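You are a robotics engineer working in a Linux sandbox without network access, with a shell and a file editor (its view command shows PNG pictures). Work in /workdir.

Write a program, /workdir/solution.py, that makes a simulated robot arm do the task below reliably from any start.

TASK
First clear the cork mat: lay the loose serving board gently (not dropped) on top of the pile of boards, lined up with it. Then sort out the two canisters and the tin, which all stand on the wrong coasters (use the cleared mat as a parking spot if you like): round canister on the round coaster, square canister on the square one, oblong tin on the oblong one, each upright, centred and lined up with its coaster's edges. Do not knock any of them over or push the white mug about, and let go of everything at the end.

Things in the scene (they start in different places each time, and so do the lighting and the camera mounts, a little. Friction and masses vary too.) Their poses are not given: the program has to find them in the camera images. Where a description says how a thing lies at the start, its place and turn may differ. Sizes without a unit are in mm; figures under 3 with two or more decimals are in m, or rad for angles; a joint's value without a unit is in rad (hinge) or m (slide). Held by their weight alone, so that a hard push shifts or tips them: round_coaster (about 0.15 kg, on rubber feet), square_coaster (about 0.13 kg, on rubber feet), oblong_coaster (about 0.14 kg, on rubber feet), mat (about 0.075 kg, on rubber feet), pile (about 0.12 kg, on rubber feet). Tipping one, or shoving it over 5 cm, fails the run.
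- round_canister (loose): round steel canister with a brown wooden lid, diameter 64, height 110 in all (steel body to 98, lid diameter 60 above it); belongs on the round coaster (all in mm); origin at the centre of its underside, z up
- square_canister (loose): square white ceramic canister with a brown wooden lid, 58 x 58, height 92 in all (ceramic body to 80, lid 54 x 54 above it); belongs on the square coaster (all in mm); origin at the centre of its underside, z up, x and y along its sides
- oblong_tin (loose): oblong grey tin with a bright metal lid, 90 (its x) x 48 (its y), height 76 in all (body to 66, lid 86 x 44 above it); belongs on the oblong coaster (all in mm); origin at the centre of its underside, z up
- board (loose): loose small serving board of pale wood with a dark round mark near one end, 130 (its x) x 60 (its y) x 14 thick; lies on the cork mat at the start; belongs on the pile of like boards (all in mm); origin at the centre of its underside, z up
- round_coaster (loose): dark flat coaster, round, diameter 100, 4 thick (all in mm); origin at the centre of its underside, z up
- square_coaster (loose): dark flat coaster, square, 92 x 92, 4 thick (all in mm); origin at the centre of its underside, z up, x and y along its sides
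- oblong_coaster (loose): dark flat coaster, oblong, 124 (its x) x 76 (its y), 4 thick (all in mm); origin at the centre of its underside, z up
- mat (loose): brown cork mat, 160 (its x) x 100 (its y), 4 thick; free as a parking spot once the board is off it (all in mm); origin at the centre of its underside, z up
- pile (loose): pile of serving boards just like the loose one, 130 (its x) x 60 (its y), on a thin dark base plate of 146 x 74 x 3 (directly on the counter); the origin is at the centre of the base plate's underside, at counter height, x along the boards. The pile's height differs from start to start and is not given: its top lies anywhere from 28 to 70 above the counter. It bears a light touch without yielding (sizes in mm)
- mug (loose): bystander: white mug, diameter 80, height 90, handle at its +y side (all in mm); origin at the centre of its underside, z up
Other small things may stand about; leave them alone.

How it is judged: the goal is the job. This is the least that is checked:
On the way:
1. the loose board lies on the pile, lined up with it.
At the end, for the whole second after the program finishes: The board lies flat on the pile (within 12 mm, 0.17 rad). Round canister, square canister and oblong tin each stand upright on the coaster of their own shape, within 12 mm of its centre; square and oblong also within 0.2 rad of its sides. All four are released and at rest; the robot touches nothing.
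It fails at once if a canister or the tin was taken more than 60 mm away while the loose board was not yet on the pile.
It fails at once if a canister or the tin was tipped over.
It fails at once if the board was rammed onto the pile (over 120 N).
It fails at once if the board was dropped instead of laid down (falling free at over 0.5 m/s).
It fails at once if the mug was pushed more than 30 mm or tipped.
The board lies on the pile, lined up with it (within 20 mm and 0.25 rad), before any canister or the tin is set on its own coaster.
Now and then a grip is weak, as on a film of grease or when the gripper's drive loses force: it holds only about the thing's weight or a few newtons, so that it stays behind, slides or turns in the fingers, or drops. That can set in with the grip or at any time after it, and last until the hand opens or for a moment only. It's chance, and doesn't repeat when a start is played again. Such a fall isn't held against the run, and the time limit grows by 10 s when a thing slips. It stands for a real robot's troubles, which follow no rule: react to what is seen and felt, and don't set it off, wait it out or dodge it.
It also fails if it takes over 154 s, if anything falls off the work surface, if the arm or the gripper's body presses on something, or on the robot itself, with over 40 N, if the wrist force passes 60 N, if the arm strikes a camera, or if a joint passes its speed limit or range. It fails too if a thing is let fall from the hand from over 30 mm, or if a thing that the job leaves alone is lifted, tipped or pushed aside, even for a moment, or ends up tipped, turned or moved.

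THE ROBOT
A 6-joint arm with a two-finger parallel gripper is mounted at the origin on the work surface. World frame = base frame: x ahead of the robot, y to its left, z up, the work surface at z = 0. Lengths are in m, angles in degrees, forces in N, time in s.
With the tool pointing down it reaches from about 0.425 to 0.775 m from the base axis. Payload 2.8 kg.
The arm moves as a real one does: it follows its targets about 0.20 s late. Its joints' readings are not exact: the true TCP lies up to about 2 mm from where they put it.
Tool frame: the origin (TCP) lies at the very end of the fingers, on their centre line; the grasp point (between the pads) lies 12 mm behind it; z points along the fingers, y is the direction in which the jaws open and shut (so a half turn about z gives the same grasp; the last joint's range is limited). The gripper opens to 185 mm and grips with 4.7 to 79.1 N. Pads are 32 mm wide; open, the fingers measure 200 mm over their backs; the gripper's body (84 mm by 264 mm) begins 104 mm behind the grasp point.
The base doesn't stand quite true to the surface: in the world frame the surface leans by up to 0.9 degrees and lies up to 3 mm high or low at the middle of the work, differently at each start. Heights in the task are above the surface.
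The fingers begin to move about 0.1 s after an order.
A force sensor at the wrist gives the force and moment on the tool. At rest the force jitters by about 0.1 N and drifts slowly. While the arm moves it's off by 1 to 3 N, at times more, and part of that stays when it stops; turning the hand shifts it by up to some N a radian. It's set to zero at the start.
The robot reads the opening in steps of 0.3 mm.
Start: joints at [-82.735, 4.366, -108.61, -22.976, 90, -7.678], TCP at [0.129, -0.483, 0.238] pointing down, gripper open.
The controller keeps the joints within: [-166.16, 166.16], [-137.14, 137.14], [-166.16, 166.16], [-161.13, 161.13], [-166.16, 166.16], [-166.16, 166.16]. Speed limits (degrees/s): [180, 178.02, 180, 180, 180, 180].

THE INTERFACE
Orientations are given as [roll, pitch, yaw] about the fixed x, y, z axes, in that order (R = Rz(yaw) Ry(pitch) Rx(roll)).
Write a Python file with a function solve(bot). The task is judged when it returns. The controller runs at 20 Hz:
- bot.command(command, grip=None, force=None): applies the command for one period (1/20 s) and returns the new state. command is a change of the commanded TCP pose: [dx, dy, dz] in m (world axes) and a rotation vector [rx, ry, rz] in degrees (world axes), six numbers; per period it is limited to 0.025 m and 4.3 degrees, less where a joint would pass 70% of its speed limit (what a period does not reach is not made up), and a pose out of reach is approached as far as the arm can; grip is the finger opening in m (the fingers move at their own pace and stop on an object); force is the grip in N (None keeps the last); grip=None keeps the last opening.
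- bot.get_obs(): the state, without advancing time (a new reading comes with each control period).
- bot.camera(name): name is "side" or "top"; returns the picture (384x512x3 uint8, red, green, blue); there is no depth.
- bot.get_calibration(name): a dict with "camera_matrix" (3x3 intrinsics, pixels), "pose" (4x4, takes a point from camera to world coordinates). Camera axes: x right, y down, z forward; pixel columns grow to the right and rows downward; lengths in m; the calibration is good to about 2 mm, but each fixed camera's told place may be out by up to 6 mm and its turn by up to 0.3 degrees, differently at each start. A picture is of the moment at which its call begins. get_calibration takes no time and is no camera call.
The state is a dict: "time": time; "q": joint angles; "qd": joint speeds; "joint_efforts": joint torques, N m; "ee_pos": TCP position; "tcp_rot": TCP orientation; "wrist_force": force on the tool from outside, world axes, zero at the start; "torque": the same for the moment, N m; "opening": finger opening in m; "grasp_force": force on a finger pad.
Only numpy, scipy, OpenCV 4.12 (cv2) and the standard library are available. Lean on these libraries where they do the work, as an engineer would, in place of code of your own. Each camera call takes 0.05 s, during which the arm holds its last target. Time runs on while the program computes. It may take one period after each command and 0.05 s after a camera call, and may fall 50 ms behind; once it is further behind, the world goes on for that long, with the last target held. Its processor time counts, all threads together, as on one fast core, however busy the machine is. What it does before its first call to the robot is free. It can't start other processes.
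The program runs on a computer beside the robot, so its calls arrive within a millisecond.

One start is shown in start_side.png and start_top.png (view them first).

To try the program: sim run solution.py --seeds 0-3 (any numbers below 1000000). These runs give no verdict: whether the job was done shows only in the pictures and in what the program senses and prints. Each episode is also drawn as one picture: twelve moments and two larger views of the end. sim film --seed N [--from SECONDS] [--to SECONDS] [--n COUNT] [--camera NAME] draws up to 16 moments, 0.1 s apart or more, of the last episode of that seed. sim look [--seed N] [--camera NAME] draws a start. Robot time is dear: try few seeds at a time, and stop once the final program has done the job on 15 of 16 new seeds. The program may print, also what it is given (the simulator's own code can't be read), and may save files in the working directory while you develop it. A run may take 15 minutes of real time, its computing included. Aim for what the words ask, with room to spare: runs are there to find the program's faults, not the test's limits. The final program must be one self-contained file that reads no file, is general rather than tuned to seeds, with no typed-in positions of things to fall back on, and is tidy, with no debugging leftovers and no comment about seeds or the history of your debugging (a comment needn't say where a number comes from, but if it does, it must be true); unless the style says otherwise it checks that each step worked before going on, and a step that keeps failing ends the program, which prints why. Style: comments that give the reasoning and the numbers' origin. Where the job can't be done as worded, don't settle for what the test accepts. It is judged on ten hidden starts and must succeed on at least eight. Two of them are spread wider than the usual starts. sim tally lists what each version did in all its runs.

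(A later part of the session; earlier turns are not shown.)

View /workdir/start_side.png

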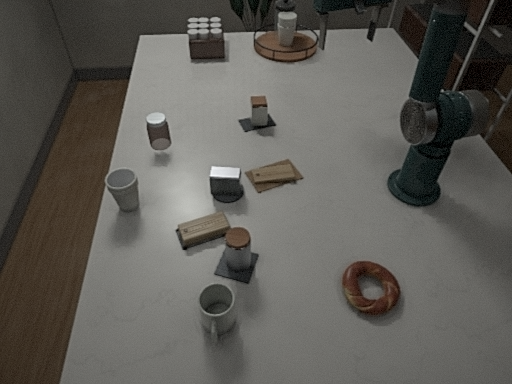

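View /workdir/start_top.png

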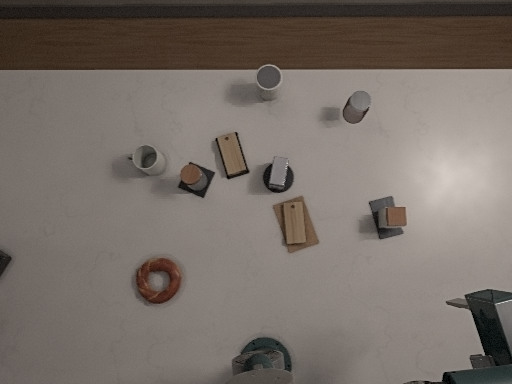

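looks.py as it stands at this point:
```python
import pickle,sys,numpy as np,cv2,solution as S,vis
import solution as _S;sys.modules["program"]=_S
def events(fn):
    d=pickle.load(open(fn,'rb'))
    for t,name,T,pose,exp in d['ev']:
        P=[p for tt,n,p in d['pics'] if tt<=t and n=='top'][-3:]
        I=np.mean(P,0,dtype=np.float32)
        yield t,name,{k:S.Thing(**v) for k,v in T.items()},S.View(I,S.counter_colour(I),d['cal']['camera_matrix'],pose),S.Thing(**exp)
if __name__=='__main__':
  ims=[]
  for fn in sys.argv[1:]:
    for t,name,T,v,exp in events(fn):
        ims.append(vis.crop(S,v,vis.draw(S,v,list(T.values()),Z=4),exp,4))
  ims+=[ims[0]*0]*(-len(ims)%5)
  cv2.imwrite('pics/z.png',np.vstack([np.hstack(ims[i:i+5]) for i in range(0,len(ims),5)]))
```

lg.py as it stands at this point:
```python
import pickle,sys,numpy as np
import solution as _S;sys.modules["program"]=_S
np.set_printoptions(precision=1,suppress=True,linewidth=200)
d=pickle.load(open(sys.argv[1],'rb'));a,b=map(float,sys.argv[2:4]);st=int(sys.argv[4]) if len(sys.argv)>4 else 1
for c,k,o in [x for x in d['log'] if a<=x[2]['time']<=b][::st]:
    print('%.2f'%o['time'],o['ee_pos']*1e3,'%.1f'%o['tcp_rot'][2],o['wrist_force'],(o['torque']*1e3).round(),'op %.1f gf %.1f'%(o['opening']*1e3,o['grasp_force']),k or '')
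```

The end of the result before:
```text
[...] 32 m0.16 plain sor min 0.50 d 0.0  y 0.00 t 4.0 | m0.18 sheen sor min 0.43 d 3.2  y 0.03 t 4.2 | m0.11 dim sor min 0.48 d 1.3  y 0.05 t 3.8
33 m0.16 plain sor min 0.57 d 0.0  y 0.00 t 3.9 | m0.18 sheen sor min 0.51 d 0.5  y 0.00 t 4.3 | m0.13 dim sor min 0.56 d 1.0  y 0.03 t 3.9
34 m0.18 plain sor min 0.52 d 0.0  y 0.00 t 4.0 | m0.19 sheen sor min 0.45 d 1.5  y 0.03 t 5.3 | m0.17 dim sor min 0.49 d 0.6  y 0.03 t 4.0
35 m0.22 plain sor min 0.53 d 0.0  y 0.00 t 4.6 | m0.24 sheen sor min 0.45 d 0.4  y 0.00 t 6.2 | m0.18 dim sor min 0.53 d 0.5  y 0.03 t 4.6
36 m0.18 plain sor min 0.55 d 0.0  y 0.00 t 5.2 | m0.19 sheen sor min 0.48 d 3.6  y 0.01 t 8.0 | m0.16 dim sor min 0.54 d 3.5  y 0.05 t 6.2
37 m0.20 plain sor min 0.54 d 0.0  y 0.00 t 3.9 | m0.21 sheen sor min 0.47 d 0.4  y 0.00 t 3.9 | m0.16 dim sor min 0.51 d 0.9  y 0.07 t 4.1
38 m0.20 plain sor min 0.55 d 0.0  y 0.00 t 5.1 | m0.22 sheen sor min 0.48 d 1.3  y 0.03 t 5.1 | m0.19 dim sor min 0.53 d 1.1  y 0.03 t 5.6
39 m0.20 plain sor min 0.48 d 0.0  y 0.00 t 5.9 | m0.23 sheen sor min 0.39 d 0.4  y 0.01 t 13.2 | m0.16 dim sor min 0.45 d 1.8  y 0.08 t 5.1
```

```bash
cd /workdir; cat > inject.py <<'E'

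_cmd=_Bot.command
def _inj(s,c,**k):
    if s.log:
        o=s.log[-1][2]; w=round(o['opening']*500)*2
        if not hasattr(s,'done'): s.done=set(); s.p0=None; s.n=0
        if s.n:
            s.n-=1
            if s.n==0 and 'grip' not in k: k=dict(grip=0.0)
        if o['grasp_force']>20 and w>40:
            if s.p0 is None: s.p0=o['ee_pos'].copy()
            if w in WIDTHS and w not in s.done and np.linalg.norm((o['ee_pos']-s.p0)[:2])>.09:
                s.done.add(w); print('  INJECT',w,o['time'],o['ee_pos']*1e3)
                if MODE=='weak': k=dict(grip=0.0,force=4.7)
                else: k=dict(grip=o['opening']+.003); s.n=4
        elif o['grasp_force']<1: s.p0=None
    return _cmd(s,c,**k)
_Bot.command=_inj
E
(cat solution.py devtail.py inject.py; echo "MODE='weak';WIDTHS=(60,58,48)") > devw.py
(cat solution.py devtail.py inject.py; echo "MODE='drop';WIDTHS=(60,64,48)") > devd.py
sim run devw.py --seeds 10; sim run devd.py --seeds 11-12
```

```text
seed 10: ran (141.02 s, 2.62 s of it while the program computed)
  peaks (forces smoothed over 0.04 s; joint_speed as a share of its limit): {'wrist_N': 15.33, 'joint_speed': 0.43}
  printed:
      hand [ 0.3  0.3  0.5 -2.5  0.   1.3]
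      t=15.0 touch pile est 70.0 got 46.7
      t=20.3 touch board est 18.0 got 19.3
      route len 0.27 maxz 0.047
      INJECT 60 23.8583 [590.1  72.4  67.9]
    23.9 s: board: the grip lost its force
      score 0.63 seen-hand [ 0.8 -0.8]
    33.9 s: board seen 201.3 mm and -0.06 rad off the pile
      t=40.7 touch board est 18.0 got 19.5
      route len 0.21 maxz 0.047
    42.8 s: board: the grip lost its force
      score 0.61 seen-hand [-6.5  8.1]
    47.8 s: board seen 201.7 mm and -0.11 rad off the pile
      t=53.7 touch board est 18.0 got 19.6
      route len 0.22 maxz 0.047
      score 0.75 seen-hand [0.5 0.8]
    63.8 s: board seen 0.8 mm and -0.01 rad off the pile
      route len 0.39 maxz 0.004
      INJECT 48 70.875 [398.1 283.2  96. ]
    70.9 s: oblong tin: the grip lost its force
      score 0.57 seen-hand [ 1.8 -2.5]
    77.0 s: oblong tin seen 243.6 mm and -0.66 rad off the mat
      route len 0.77 maxz 0.004
      score 0.55 seen-hand [0.  1.5]
    93.7 s: round canister seen 1.5 mm and 0.00 rad off the round coaster
      route len 0.14 maxz 0.004
      INJECT 58 99.725 [ 543.1 -179.1  107.8]
    99.8 s: square canister: the grip lost its force
      score 0.57 seen-hand [1.  1.3]
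    108.7 s: square canister seen 6.6 mm and -0.04 rad off the square coaster
      route len 0.01 maxz 0.004
      score 0.57 seen-hand [3.  0.5]
    121.8 s: square canister seen 3.6 mm and 0.01 rad off the square coaster
      route len 0.66 maxz 0.004
      score 0.61 seen-hand [-2.  0.]
    139.5 s: oblong tin seen 2.3 mm and -0.01 rad off the oblong coaster
    done: all four things were seen in place
    /workdir/logs/21593063790.pkl
seed 10 drawn, picture: /workdir/pics/film_66_10.png
1 run
seed 11: ran (35.03 s, 2.03 s of it while the program computed)
  peaks (forces smoothed over 0.04 s; joint_speed as a share of its limit): {'wrist_N': 24.89, 'joint_speed': 0.34}
  printed:
      hand [-4.8  1.  -5.8  0.8 -6.   1. ]
      t=17.3 touch pile est 42.0 got 35.9
      t=23.0 touch board est 18.0 got 17.6
      route len 0.22 maxz 0.036
      INJECT 60 26.625 [ 558.4 -270.2   61.2]
    26.8 s: board: the grip lost its force
      score 0.56 seen-hand [ 4.2 -5.8]
    30.5 s: board seen 99.5 mm and 0.14 rad off the pile
    stopped: the hand met something
    /workdir/logs/21662875685.pkl
seed 12: ran (72.09 s, 2.34 s of it while the program computed)
  peaks (forces smoothed over 0.04 s; joint_speed as a share of its limit): {'wrist_N': 9.06, 'joint_speed': 0.33}
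  printed:
      hand [-1.   4.5 -1.   2.5 -0.2  2.5]
      t=14.7 touch pile est 56.0 got 47.5
      t=19.8 touch board est 18.0 got 20.1
      route len 0.21 maxz 0.048
      INJECT 60 23.375 [602.2  53.4  61.5]
    23.5 s: board: the grip lost its force
      score 0.59 seen-hand [12.2  6.5]
    27.8 s: board seen 77.3 mm and 0.20 rad off the pile
      t=33.8 touch board est 14.0 got 18.1
      route len 0.08 maxz 0.048
      score 0.61 seen-hand [ 1.  -1.3]
    43.6 s: board seen 1.5 mm and 0.06 rad off the pile
      route len 0.32 maxz 0.004
    48.6 s: oblong tin: it slid in the fingers
      score 0.56 seen-hand [-3.6  0.8]
    51.7 s: oblong tin seen 321.6 mm and -0.12 rad off the mat
      route len 0.33 maxz 0.004
      INJECT 48 57.6917 [ 402.7 -198.1   95.3]
    57.8 s: oblong tin: the grip lost its force
      score 0.40 seen-hand [11.2 93.5]
    61.2 s: oblong tin seen 129.3 mm and -0.13 rad off the mat
      route len 0.23 maxz 0.004
      INJECT 64 67.4417 [ 477.7 -248.9  126.2]
    67.6 s: round canister: the grip lost its force
    stopped: the round canister is not to be seen standing near where it was left
    /workdir/logs/21757044688.pkl
seed 11 drawn, picture: /workdir/pics/film_68_11.png
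seed 12 drawn, picture: /workdir/pics/film_68_12.png
2 run
```

```bash
cd /workdir; python3 looks.py logs/21593063790.pkl logs/21662875685.pkl logs/21757044688.pkl; python3 lg.py logs/21662875685.pkl 34.4 35.1 2; echo; python3 lg.py logs/21593063790.pkl 23.8 31 5; echo;python3 lg.py logs/21593063790.pkl 41.5 45 3;echo; python3 lg.py logs/21757044688.pkl 57.5 58.6 2; sim film --seed 12 --from 57.4 --to 58.9 --n 8
```

View /workdir/pics/z.png

View /workdir/pics/film_68_12.png

```text

23.81 [596.   77.9  65.8] 19.7 [ 1.5 -1.3 -0.4] [ 83. -32.  67.] op 59.9 gf 25.0 
24.06 [567.8  50.2  71. ] 20.2 [ 0.5 -3.5 -1.2] [-38. 133.  74.] op 59.9 gf 4.7 
24.31 [561.3  42.5  71.1] 20.3 [ 1.6 -2.2 -0.8] [51. 23. 72.] op 59.9 gf 4.7 
24.56 [560.6  41.4  71. ] 20.3 [ 1.4 -2.  -0.8] [56. 15. 75.] op 59.9 gf 4.7 
24.81 [564.4  42.6  73. ] 20.0 [ 0.9 -2.7 -0.7] [ 7. 53. 72.] op 59.9 gf 4.7 
25.06 [578.3  56.7  72.6] 19.7 [ 1.  -2.2 -1.3] [63. 17. 55.] op 59.9 gf 4.7 
25.31 [593.   73.1  70.5] 19.5 [ 1.3 -2.  -0.9] [89. 12. 75.] op 59.9 gf 4.7 
25.56 [601.4  85.2  57. ] 19.2 [ 1.  -2.3 -1.3] [78. 21. 68.] op 59.9 gf 4.7 
25.81 [608.9  94.   39.6] 19.0 [ 1.5 -1.8 -0.7] [69. -5. 62.] op 59.9 gf 4.7 
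26.06 [612.4  98.5  30.3] 18.9 [ 1.3 -1.7 -0.9] [78.  0. 64.] op 59.9 gf 4.7 
26.31 [613.4  99.   29.6] 18.8 [ 1.3 -2.1 -0.9] [75. 17. 68.] op 59.9 gf 4.7 
26.56 [613.6  99.1  28.2] 18.9 [ 1.3 -2.1 -1. ] [61. 26. 66.] op 59.9 gf 4.7 
26.81 [613.8  99.2  26.8] 18.9 [ 1.4 -2.  -1. ] [67. 10. 56.] op 59.9 gf 4.7 
27.06 [614.2  99.2  25.6] 18.9 [ 1.1 -2.2 -0.7] [64. 20. 47.] op 59.9 gf 4.7 
27.31 [614.5  99.2  24.3] 18.9 [ 1.4 -1.9 -0.8] [71. 13. 70.] op 59.9 gf 4.7 
27.56 [614.   99.2  22.4] 18.9 [ 1.3 -2.  -0.8] [71. 33. 72.] op 59.9 gf 4.7 
27.81 [613.5  99.2  20.6] 18.9 [ 1.4 -2.  -0.6] [72. 24. 70.] op 59.9 gf 4.7 
28.06 [613.3  99.1  19. ] 18.9 [ 1.4 -2.1 -0.9] [69. 12. 79.] op 59.9 gf 4.7 
28.31 [613.3  99.2  17.4] 18.9 [ 1.2 -1.9 -0.7] [62. 29. 71.] op 59.9 gf 4.7 
28.56 [613.3  99.2  15.9] 18.9 [ 1.3 -1.9 -0.8] [60. 17. 75.] op 59.9 gf 4.7 
28.81 [613.3  99.1  14.5] 18.9 [ 1.4 -2.  -0.9] [64. 29. 64.] op 59.9 gf 4.7 
29.06 [613.3  99.2  13. ] 18.9 [ 1.2 -2.1 -1.1] [65. -2. 69.] op 59.9 gf 4.7 
29.31 [613.3  99.2  11.4] 18.9 [ 1.1 -2.1 -0.8] [61. 19. 69.] op 59.9 gf 4.7 
29.56 [613.3  99.1   9.9] 18.9 [ 1.3 -1.9 -0.8] [60. 13. 63.] op 59.9 gf 4.7 
29.81 [613.3  99.1   8.5] 18.9 [ 1.2 -2.  -0.7] [63. 17. 74.] op 59.9 gf 4.7 
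30.06 [613.6  99.2   7.2] 18.9 [ 0.1 -2.3  3.5] [ 97. 369.  90.] op 59.9 gf 4.7 
30.31 [613.6  99.2   7.2] 18.9 [ 1.3 -2.1 -0.1] [70. 36. 72.] op 79.9 gf 0.0 
30.56 [613.6  99.2   7.2] 18.9 [ 1.4 -2.1  0.2] [60. 21. 83.] op 86.1 gf 0.0 
30.81 [610.1  99.   17.8] 18.9 [ 1.4 -2.2 -0.3] [70. 34. 63.] op 86.1 gf 0.0 

41.52 [613.2  98.3  25.9] 19.4 [ 1.3 -2.2 -0.2] [73. 13. 63.] op 85.8 gf 0.0 
41.67 [613.6  98.4  25.5] 19.4 [ 1.2 -2.4  0.3] [73. 20. 66.] op 86.1 gf 0.0 
41.83 [614.5  98.4  20.3] 19.5 [ 1.1 -2.1 -0. ] [63. 16. 68.] op 86.1 gf 0.0 
41.98 [614.9  98.4  13.7] 19.5 [ 1.5 -2.4  0.1] [63. 15. 61.] op 86.1 gf 0.0 
42.12 [615.2  98.4   9.8] 19.5 [ 1.2 -2.  -0. ] [66. 23. 73.] op 86.1 gf 0.0 
42.27 [615.4  98.7   8.6] 19.5 [ 1.5 -2.1  0.4] [62. 15. 76.] op 86.1 gf 0.0 
42.42 [614.6  98.8   7.8] 19.6 [ 1.2 -2.1  0. ] [69. 20. 77.] op 86.1 gf 0.0 
42.58 [614.3  98.8   7.5] 19.6 [ 1.4 -2.3 -0. ] [62. 24. 69.] op 65.5 gf 0.0 
42.73 [614.2  98.8   7.4] 19.6 [ 1.4 -2.1  1. ] [78.  4. 73.] op 59.9 gf 24.9 
42.88 [614.2  98.8   7.4] 19.6 [ 1.4 -2.1  0.1] [69. 13. 77.] op 59.9 gf 2.3 
43.02 [614.2  98.8   7.4] 19.6 [ 1.2 -2.2  0. ] [42. 20. 68.] op 59.9 gf 2.0 
43.17 [614.   98.8   7.3] 19.6 [ 1.5 -2.2  0.2] [  9. -35.  59.] op 59.9 gf 2.0 
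43.33 [613.7  98.7   7.3] 19.6 [ 1.2 -2.2  0.1] [42. 30. 59.] op 59.9 gf 2.0 
43.48 [613.7  98.7   7.3] 19.6 [ 1.4 -2.2  0. ] [67. 12. 72.] op 59.9 gf 2.0 
43.62 [613.7  98.8   7.3] 19.6 [ 1.2 -2.2  0. ] [56. 10. 68.] op 59.9 gf 2.0 
43.77 [614.1  98.8   7.5] 19.6 [ 1.1 -2.1  0.3] [111.  84.  78.] op 59.9 gf 2.0 
43.92 [614.3  98.8   6.2] 19.6 [ 1.1 -1.8  0.2] [122.  38.  71.] op 59.9 gf 2.0 
44.08 [614.9  98.9   5.8] 19.6 [ 1.1 -2.1  8.4] [358. 203.  77.] op 60.2 gf 4.2 {'grip': 0.086, 'force': 25.0}
44.23 [614.9  98.6   5.9] 19.6 [ 2.3 -4.7  4.6] [-341. -168.   53.] op 71.8 gf 2.0 
44.38 [614.1  98.7   6. ] 19.6 [ 2.4 -3.2  2.1] [   0. -262.   17.] op 85.2 gf 1.1 {'grip': None}
44.52 [613.2  98.6   6.5] 19.6 [ 1.2 -2.  -0.6] [68.  8. 61.] op 86.1 gf 0.0 
44.67 [612.2  98.6  11.8] 19.6 [ 1.6 -2.  -0.4] [71.  6. 69.] op 86.1 gf 0.0 
44.83 [610.5  98.5  25.2] 19.6 [ 1.7 -1.9 -0.6] [67. 29. 63.] op 86.1 gf 0.0 
44.98 [611.1  98.5  49.1] 19.6 [ 1.4 -1.6 -0.8] [59. 11. 72.] op 86.1 gf 0.0 

57.54 [ 383.7 -217.1   95.2] -10.0 [ 0.3 -1.  -2.6] [ 39.  21. -38.] op 48.0 gf 24.9 
57.64 [ 396.4 -204.5   95.3] -9.7 [ 0.4 -0.3 -2.6] [ 34.  21. -36.] op 48.0 gf 24.9 
57.74 [ 409.  -191.7   95.3] -9.3 [ 0.5 -0.9 -2.6] [ 48.   3. -34.] op 48.0 gf 24.9 {'grip': 0.051048}
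57.84 [ 421.7 -178.8   95.5] -9.0 [-0.3 -0.9 -0.2] [ 52.   7. -29.] op 49.9 gf 0.0 
57.94 [ 433.7 -166.1   96. ] -8.6 [0.6 0.4 0.1] [135. -65. -39.] op 50.9 gf 0.0 {'grip': 0.0}
58.04 [ 440.5 -157.9   95.7] -8.3 [1.2 0.2 0.3] [137. -54. -25.] op 46.8 gf 0.0 
58.14 [ 442.6 -154.5   94.8] -8.3 [ 0.7 -0.6  0.3] [ 88. -15. -23.] op 30.6 gf 0.0 
58.24 [ 443.1 -153.6   94.3] -8.3 [ 0.4 -0.7  0.4] [ 64. -13. -26.] op 12.2 gf 0.0 
58.34 [ 443.3 -153.4   94. ] -8.4 [ 0.4 -0.7  0.3] [ 52.  -0. -27.] op 1.6 gf 0.0 {'grip': 0.074, 'force': 25.0}
58.44 [ 443.4 -153.2   93.9] -8.4 [ 0.6 -0.7  0.3] [ 59.  -1. -17.] op 4.7 gf 0.0 
58.54 [ 443.4 -153.1   93.8] -8.4 [ 0.3 -0.9  0.2] [ 58.   5. -27.] op 20.9 gf 0.0 
picture: /workdir/pics/part_0_12.png
```

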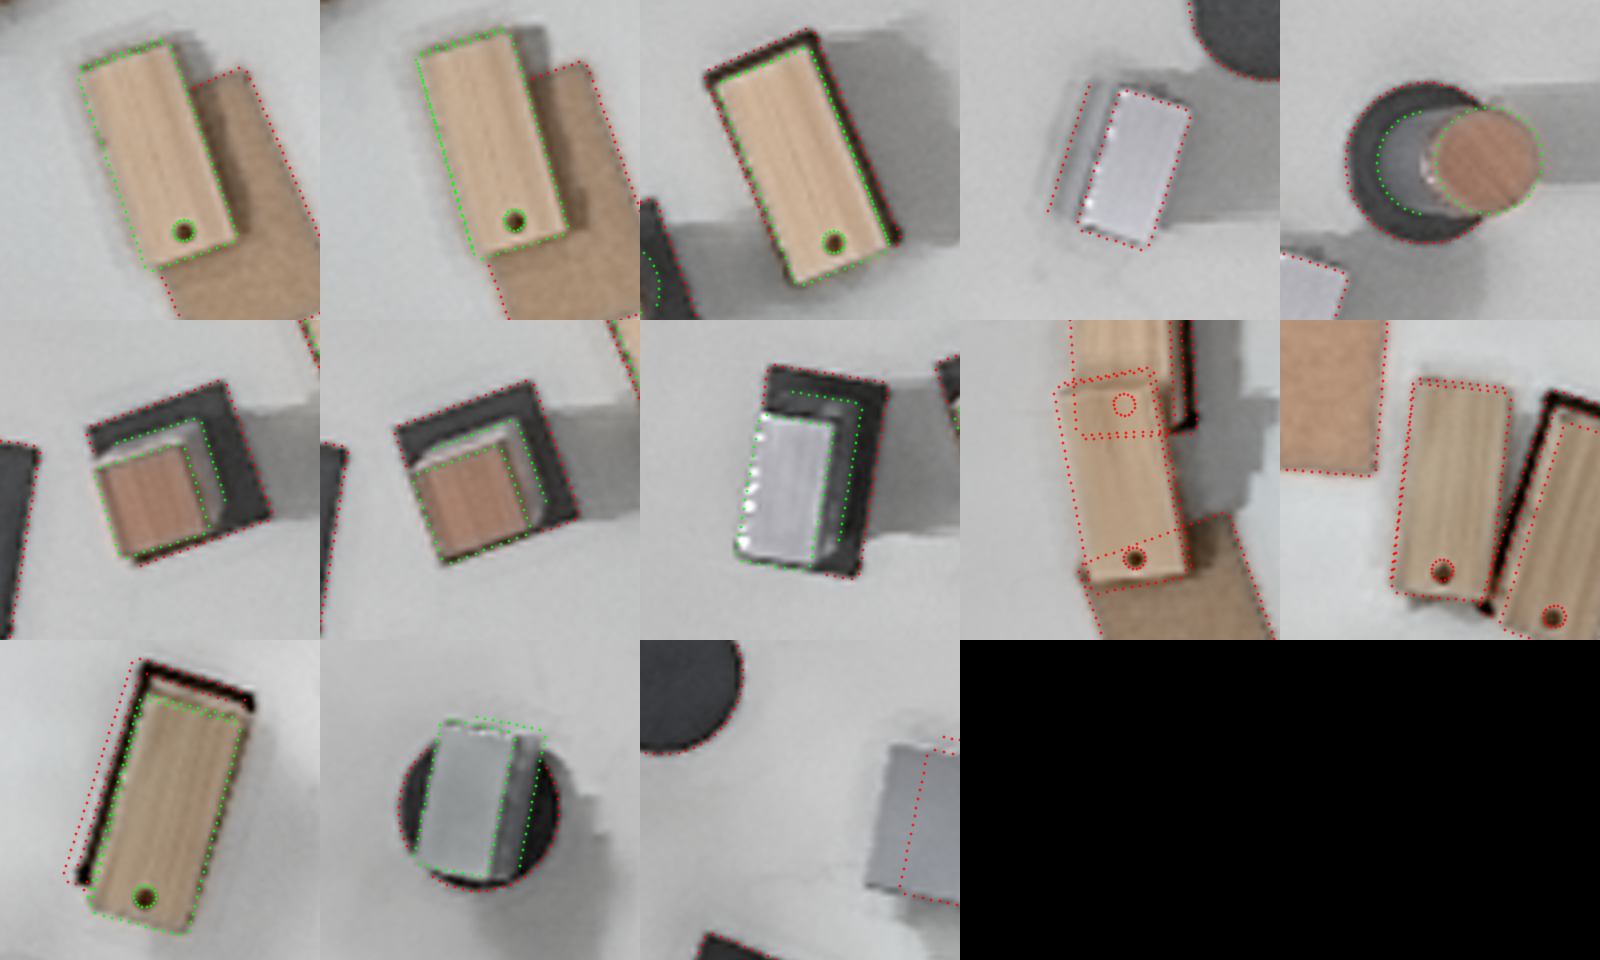

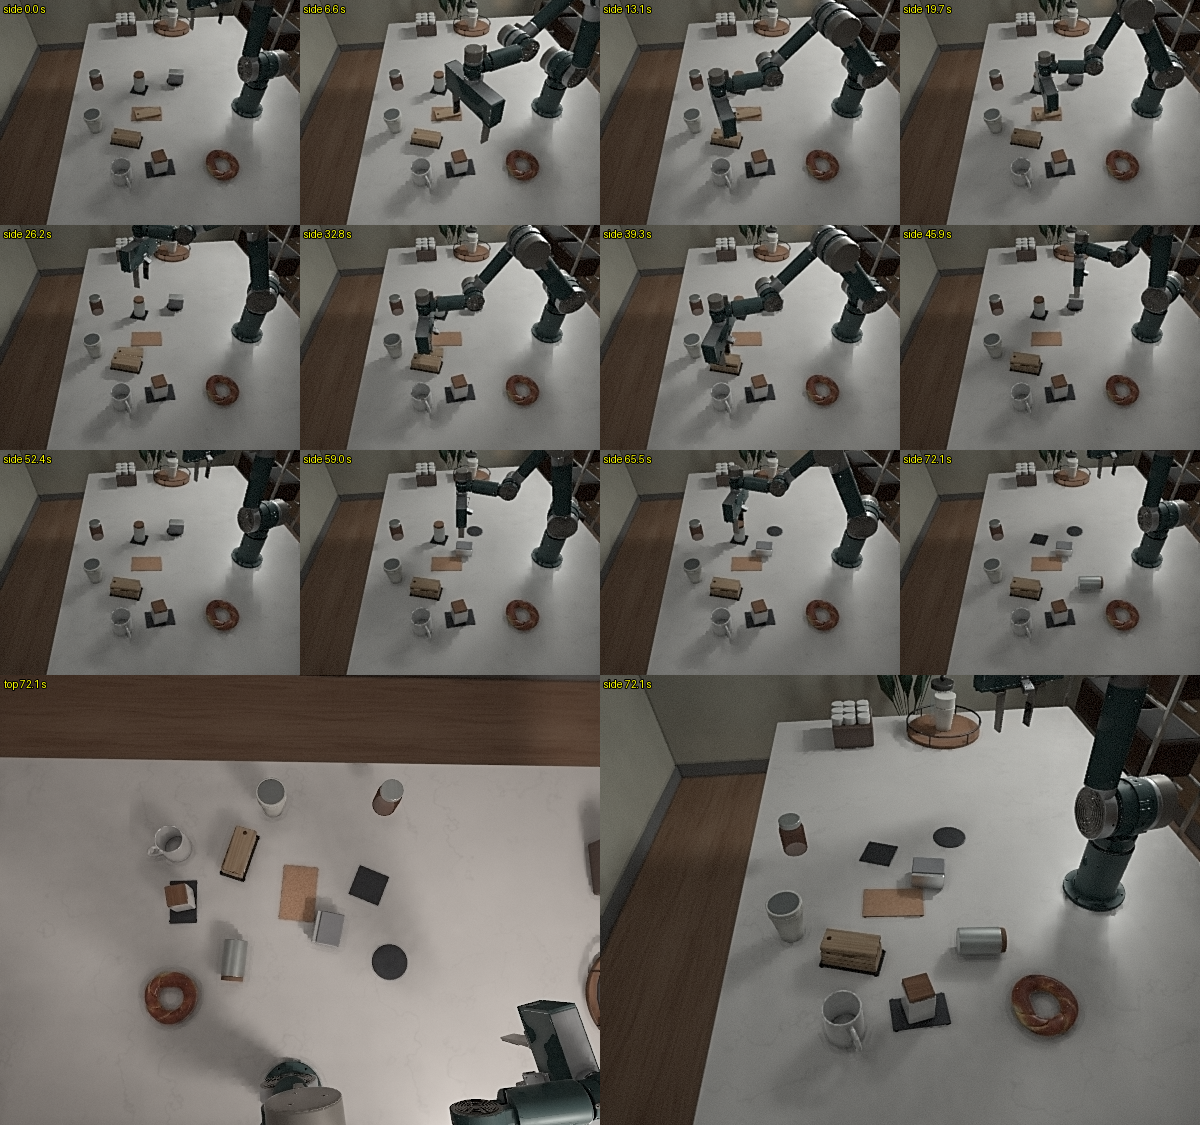

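```bash
cd /workdir; python3 lg.py logs/21757044688.pkl 57.65 58.1 1; python3 lg.py logs/21757044688.pkl 67.4 67.9 1; sim film --seed 12 --from 57.7 --to 58.4 --n 8 --camera side;  sim film --seed 12 --from 67.45 --to 68.15 --n 8 --camera side; ls -t pics | head -3
```

```text
57.69 [ 402.7 -198.1   95.3] -9.5 [-0.  -0.3 -2.8] [ 57.  18. -32.] op 48.0 gf 24.9 
57.74 [ 409.  -191.7   95.3] -9.3 [ 0.5 -0.9 -2.6] [ 48.   3. -34.] op 48.0 gf 24.9 {'grip': 0.051048}
57.79 [ 415.2 -185.2   95.3] -9.1 [ 0.3 -0.9 -2.2] [ 44.   2. -35.] op 48.0 gf 24.9 
57.84 [ 421.7 -178.8   95.5] -9.0 [-0.3 -0.9 -0.2] [ 52.   7. -29.] op 49.9 gf 0.0 
57.89 [ 428.  -172.3   95.8] -8.8 [ 0.1 -0.6  0.7] [ 61. -19. -18.] op 50.5 gf 0.0 
57.94 [ 433.7 -166.1   96. ] -8.6 [0.6 0.4 0.1] [135. -65. -39.] op 50.9 gf 0.0 {'grip': 0.0}
57.99 [ 437.9 -161.3   95.9] -8.4 [1.4 0.4 0.7] [141. -69. -28.] op 50.9 gf 0.0 
58.04 [ 440.5 -157.9   95.7] -8.3 [1.2 0.2 0.3] [137. -54. -25.] op 46.8 gf 0.0 
58.09 [ 441.9 -155.8   95.2] -8.3 [ 0.9 -0.4  0.3] [107. -27. -36.] op 39.3 gf 0.0 
67.44 [ 477.7 -248.9  126.2] -27.7 [ 0.3 -0.8 -4.1] [ 17. -21. -16.] op 63.6 gf 25.0 
67.49 [ 468.9 -250.1  126.2] -28.4 [ 1.1 -1.2 -3.3] [ 33. -22. -27.] op 63.6 gf 25.0 {'grip': 0.066648}
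67.54 [ 460.1 -251.4  126.2] -29.1 [ 1.  -0.4 -4.8] [ 50. -28. -18.] op 63.6 gf 25.0 
67.59 [ 451.6 -253.2  126.5] -29.8 [ 0.5 -0.4  0.1] [ 42.  -5. -22.] op 65.5 gf 0.0 
67.64 [ 443.3 -255.4  127.1] -30.6 [ 0.1 -0.7 -0.1] [ 28.   5. -14.] op 66.1 gf 0.0 
67.69 [ 435.4 -257.4  127.4] -31.3 [-0.3 -0.8  0.5] [  5. 100. -23.] op 66.5 gf 0.0 {'grip': 0.0}
67.74 [ 429.1 -258.8  127.4] -31.8 [-0.4 -0.4  0.1] [  4. 128. -41.] op 66.5 gf 0.0 
67.79 [ 425.  -259.7  127.3] -32.1 [-0.5 -0.8  0.3] [  6.  89. -23.] op 62.4 gf 0.0 
67.84 [ 422.5 -260.3  127.1] -32.4 [-0.1 -0.6  0.3] [ 21.  55. -22.] op 54.9 gf 0.0 
67.89 [ 421.1 -260.6  126.8] -32.5 [-0.2 -0.7 -0.2] [ 30.  24. -31.] op 46.2 gf 0.0 
picture: /workdir/pics/part_1_12.png
picture: /workdir/pics/part_2_12.png
part_2_12.png
part_1_12.png
part_0_12.png
```

View /workdir/pics/part_1_12.png

View /workdir/pics/part_2_12.png

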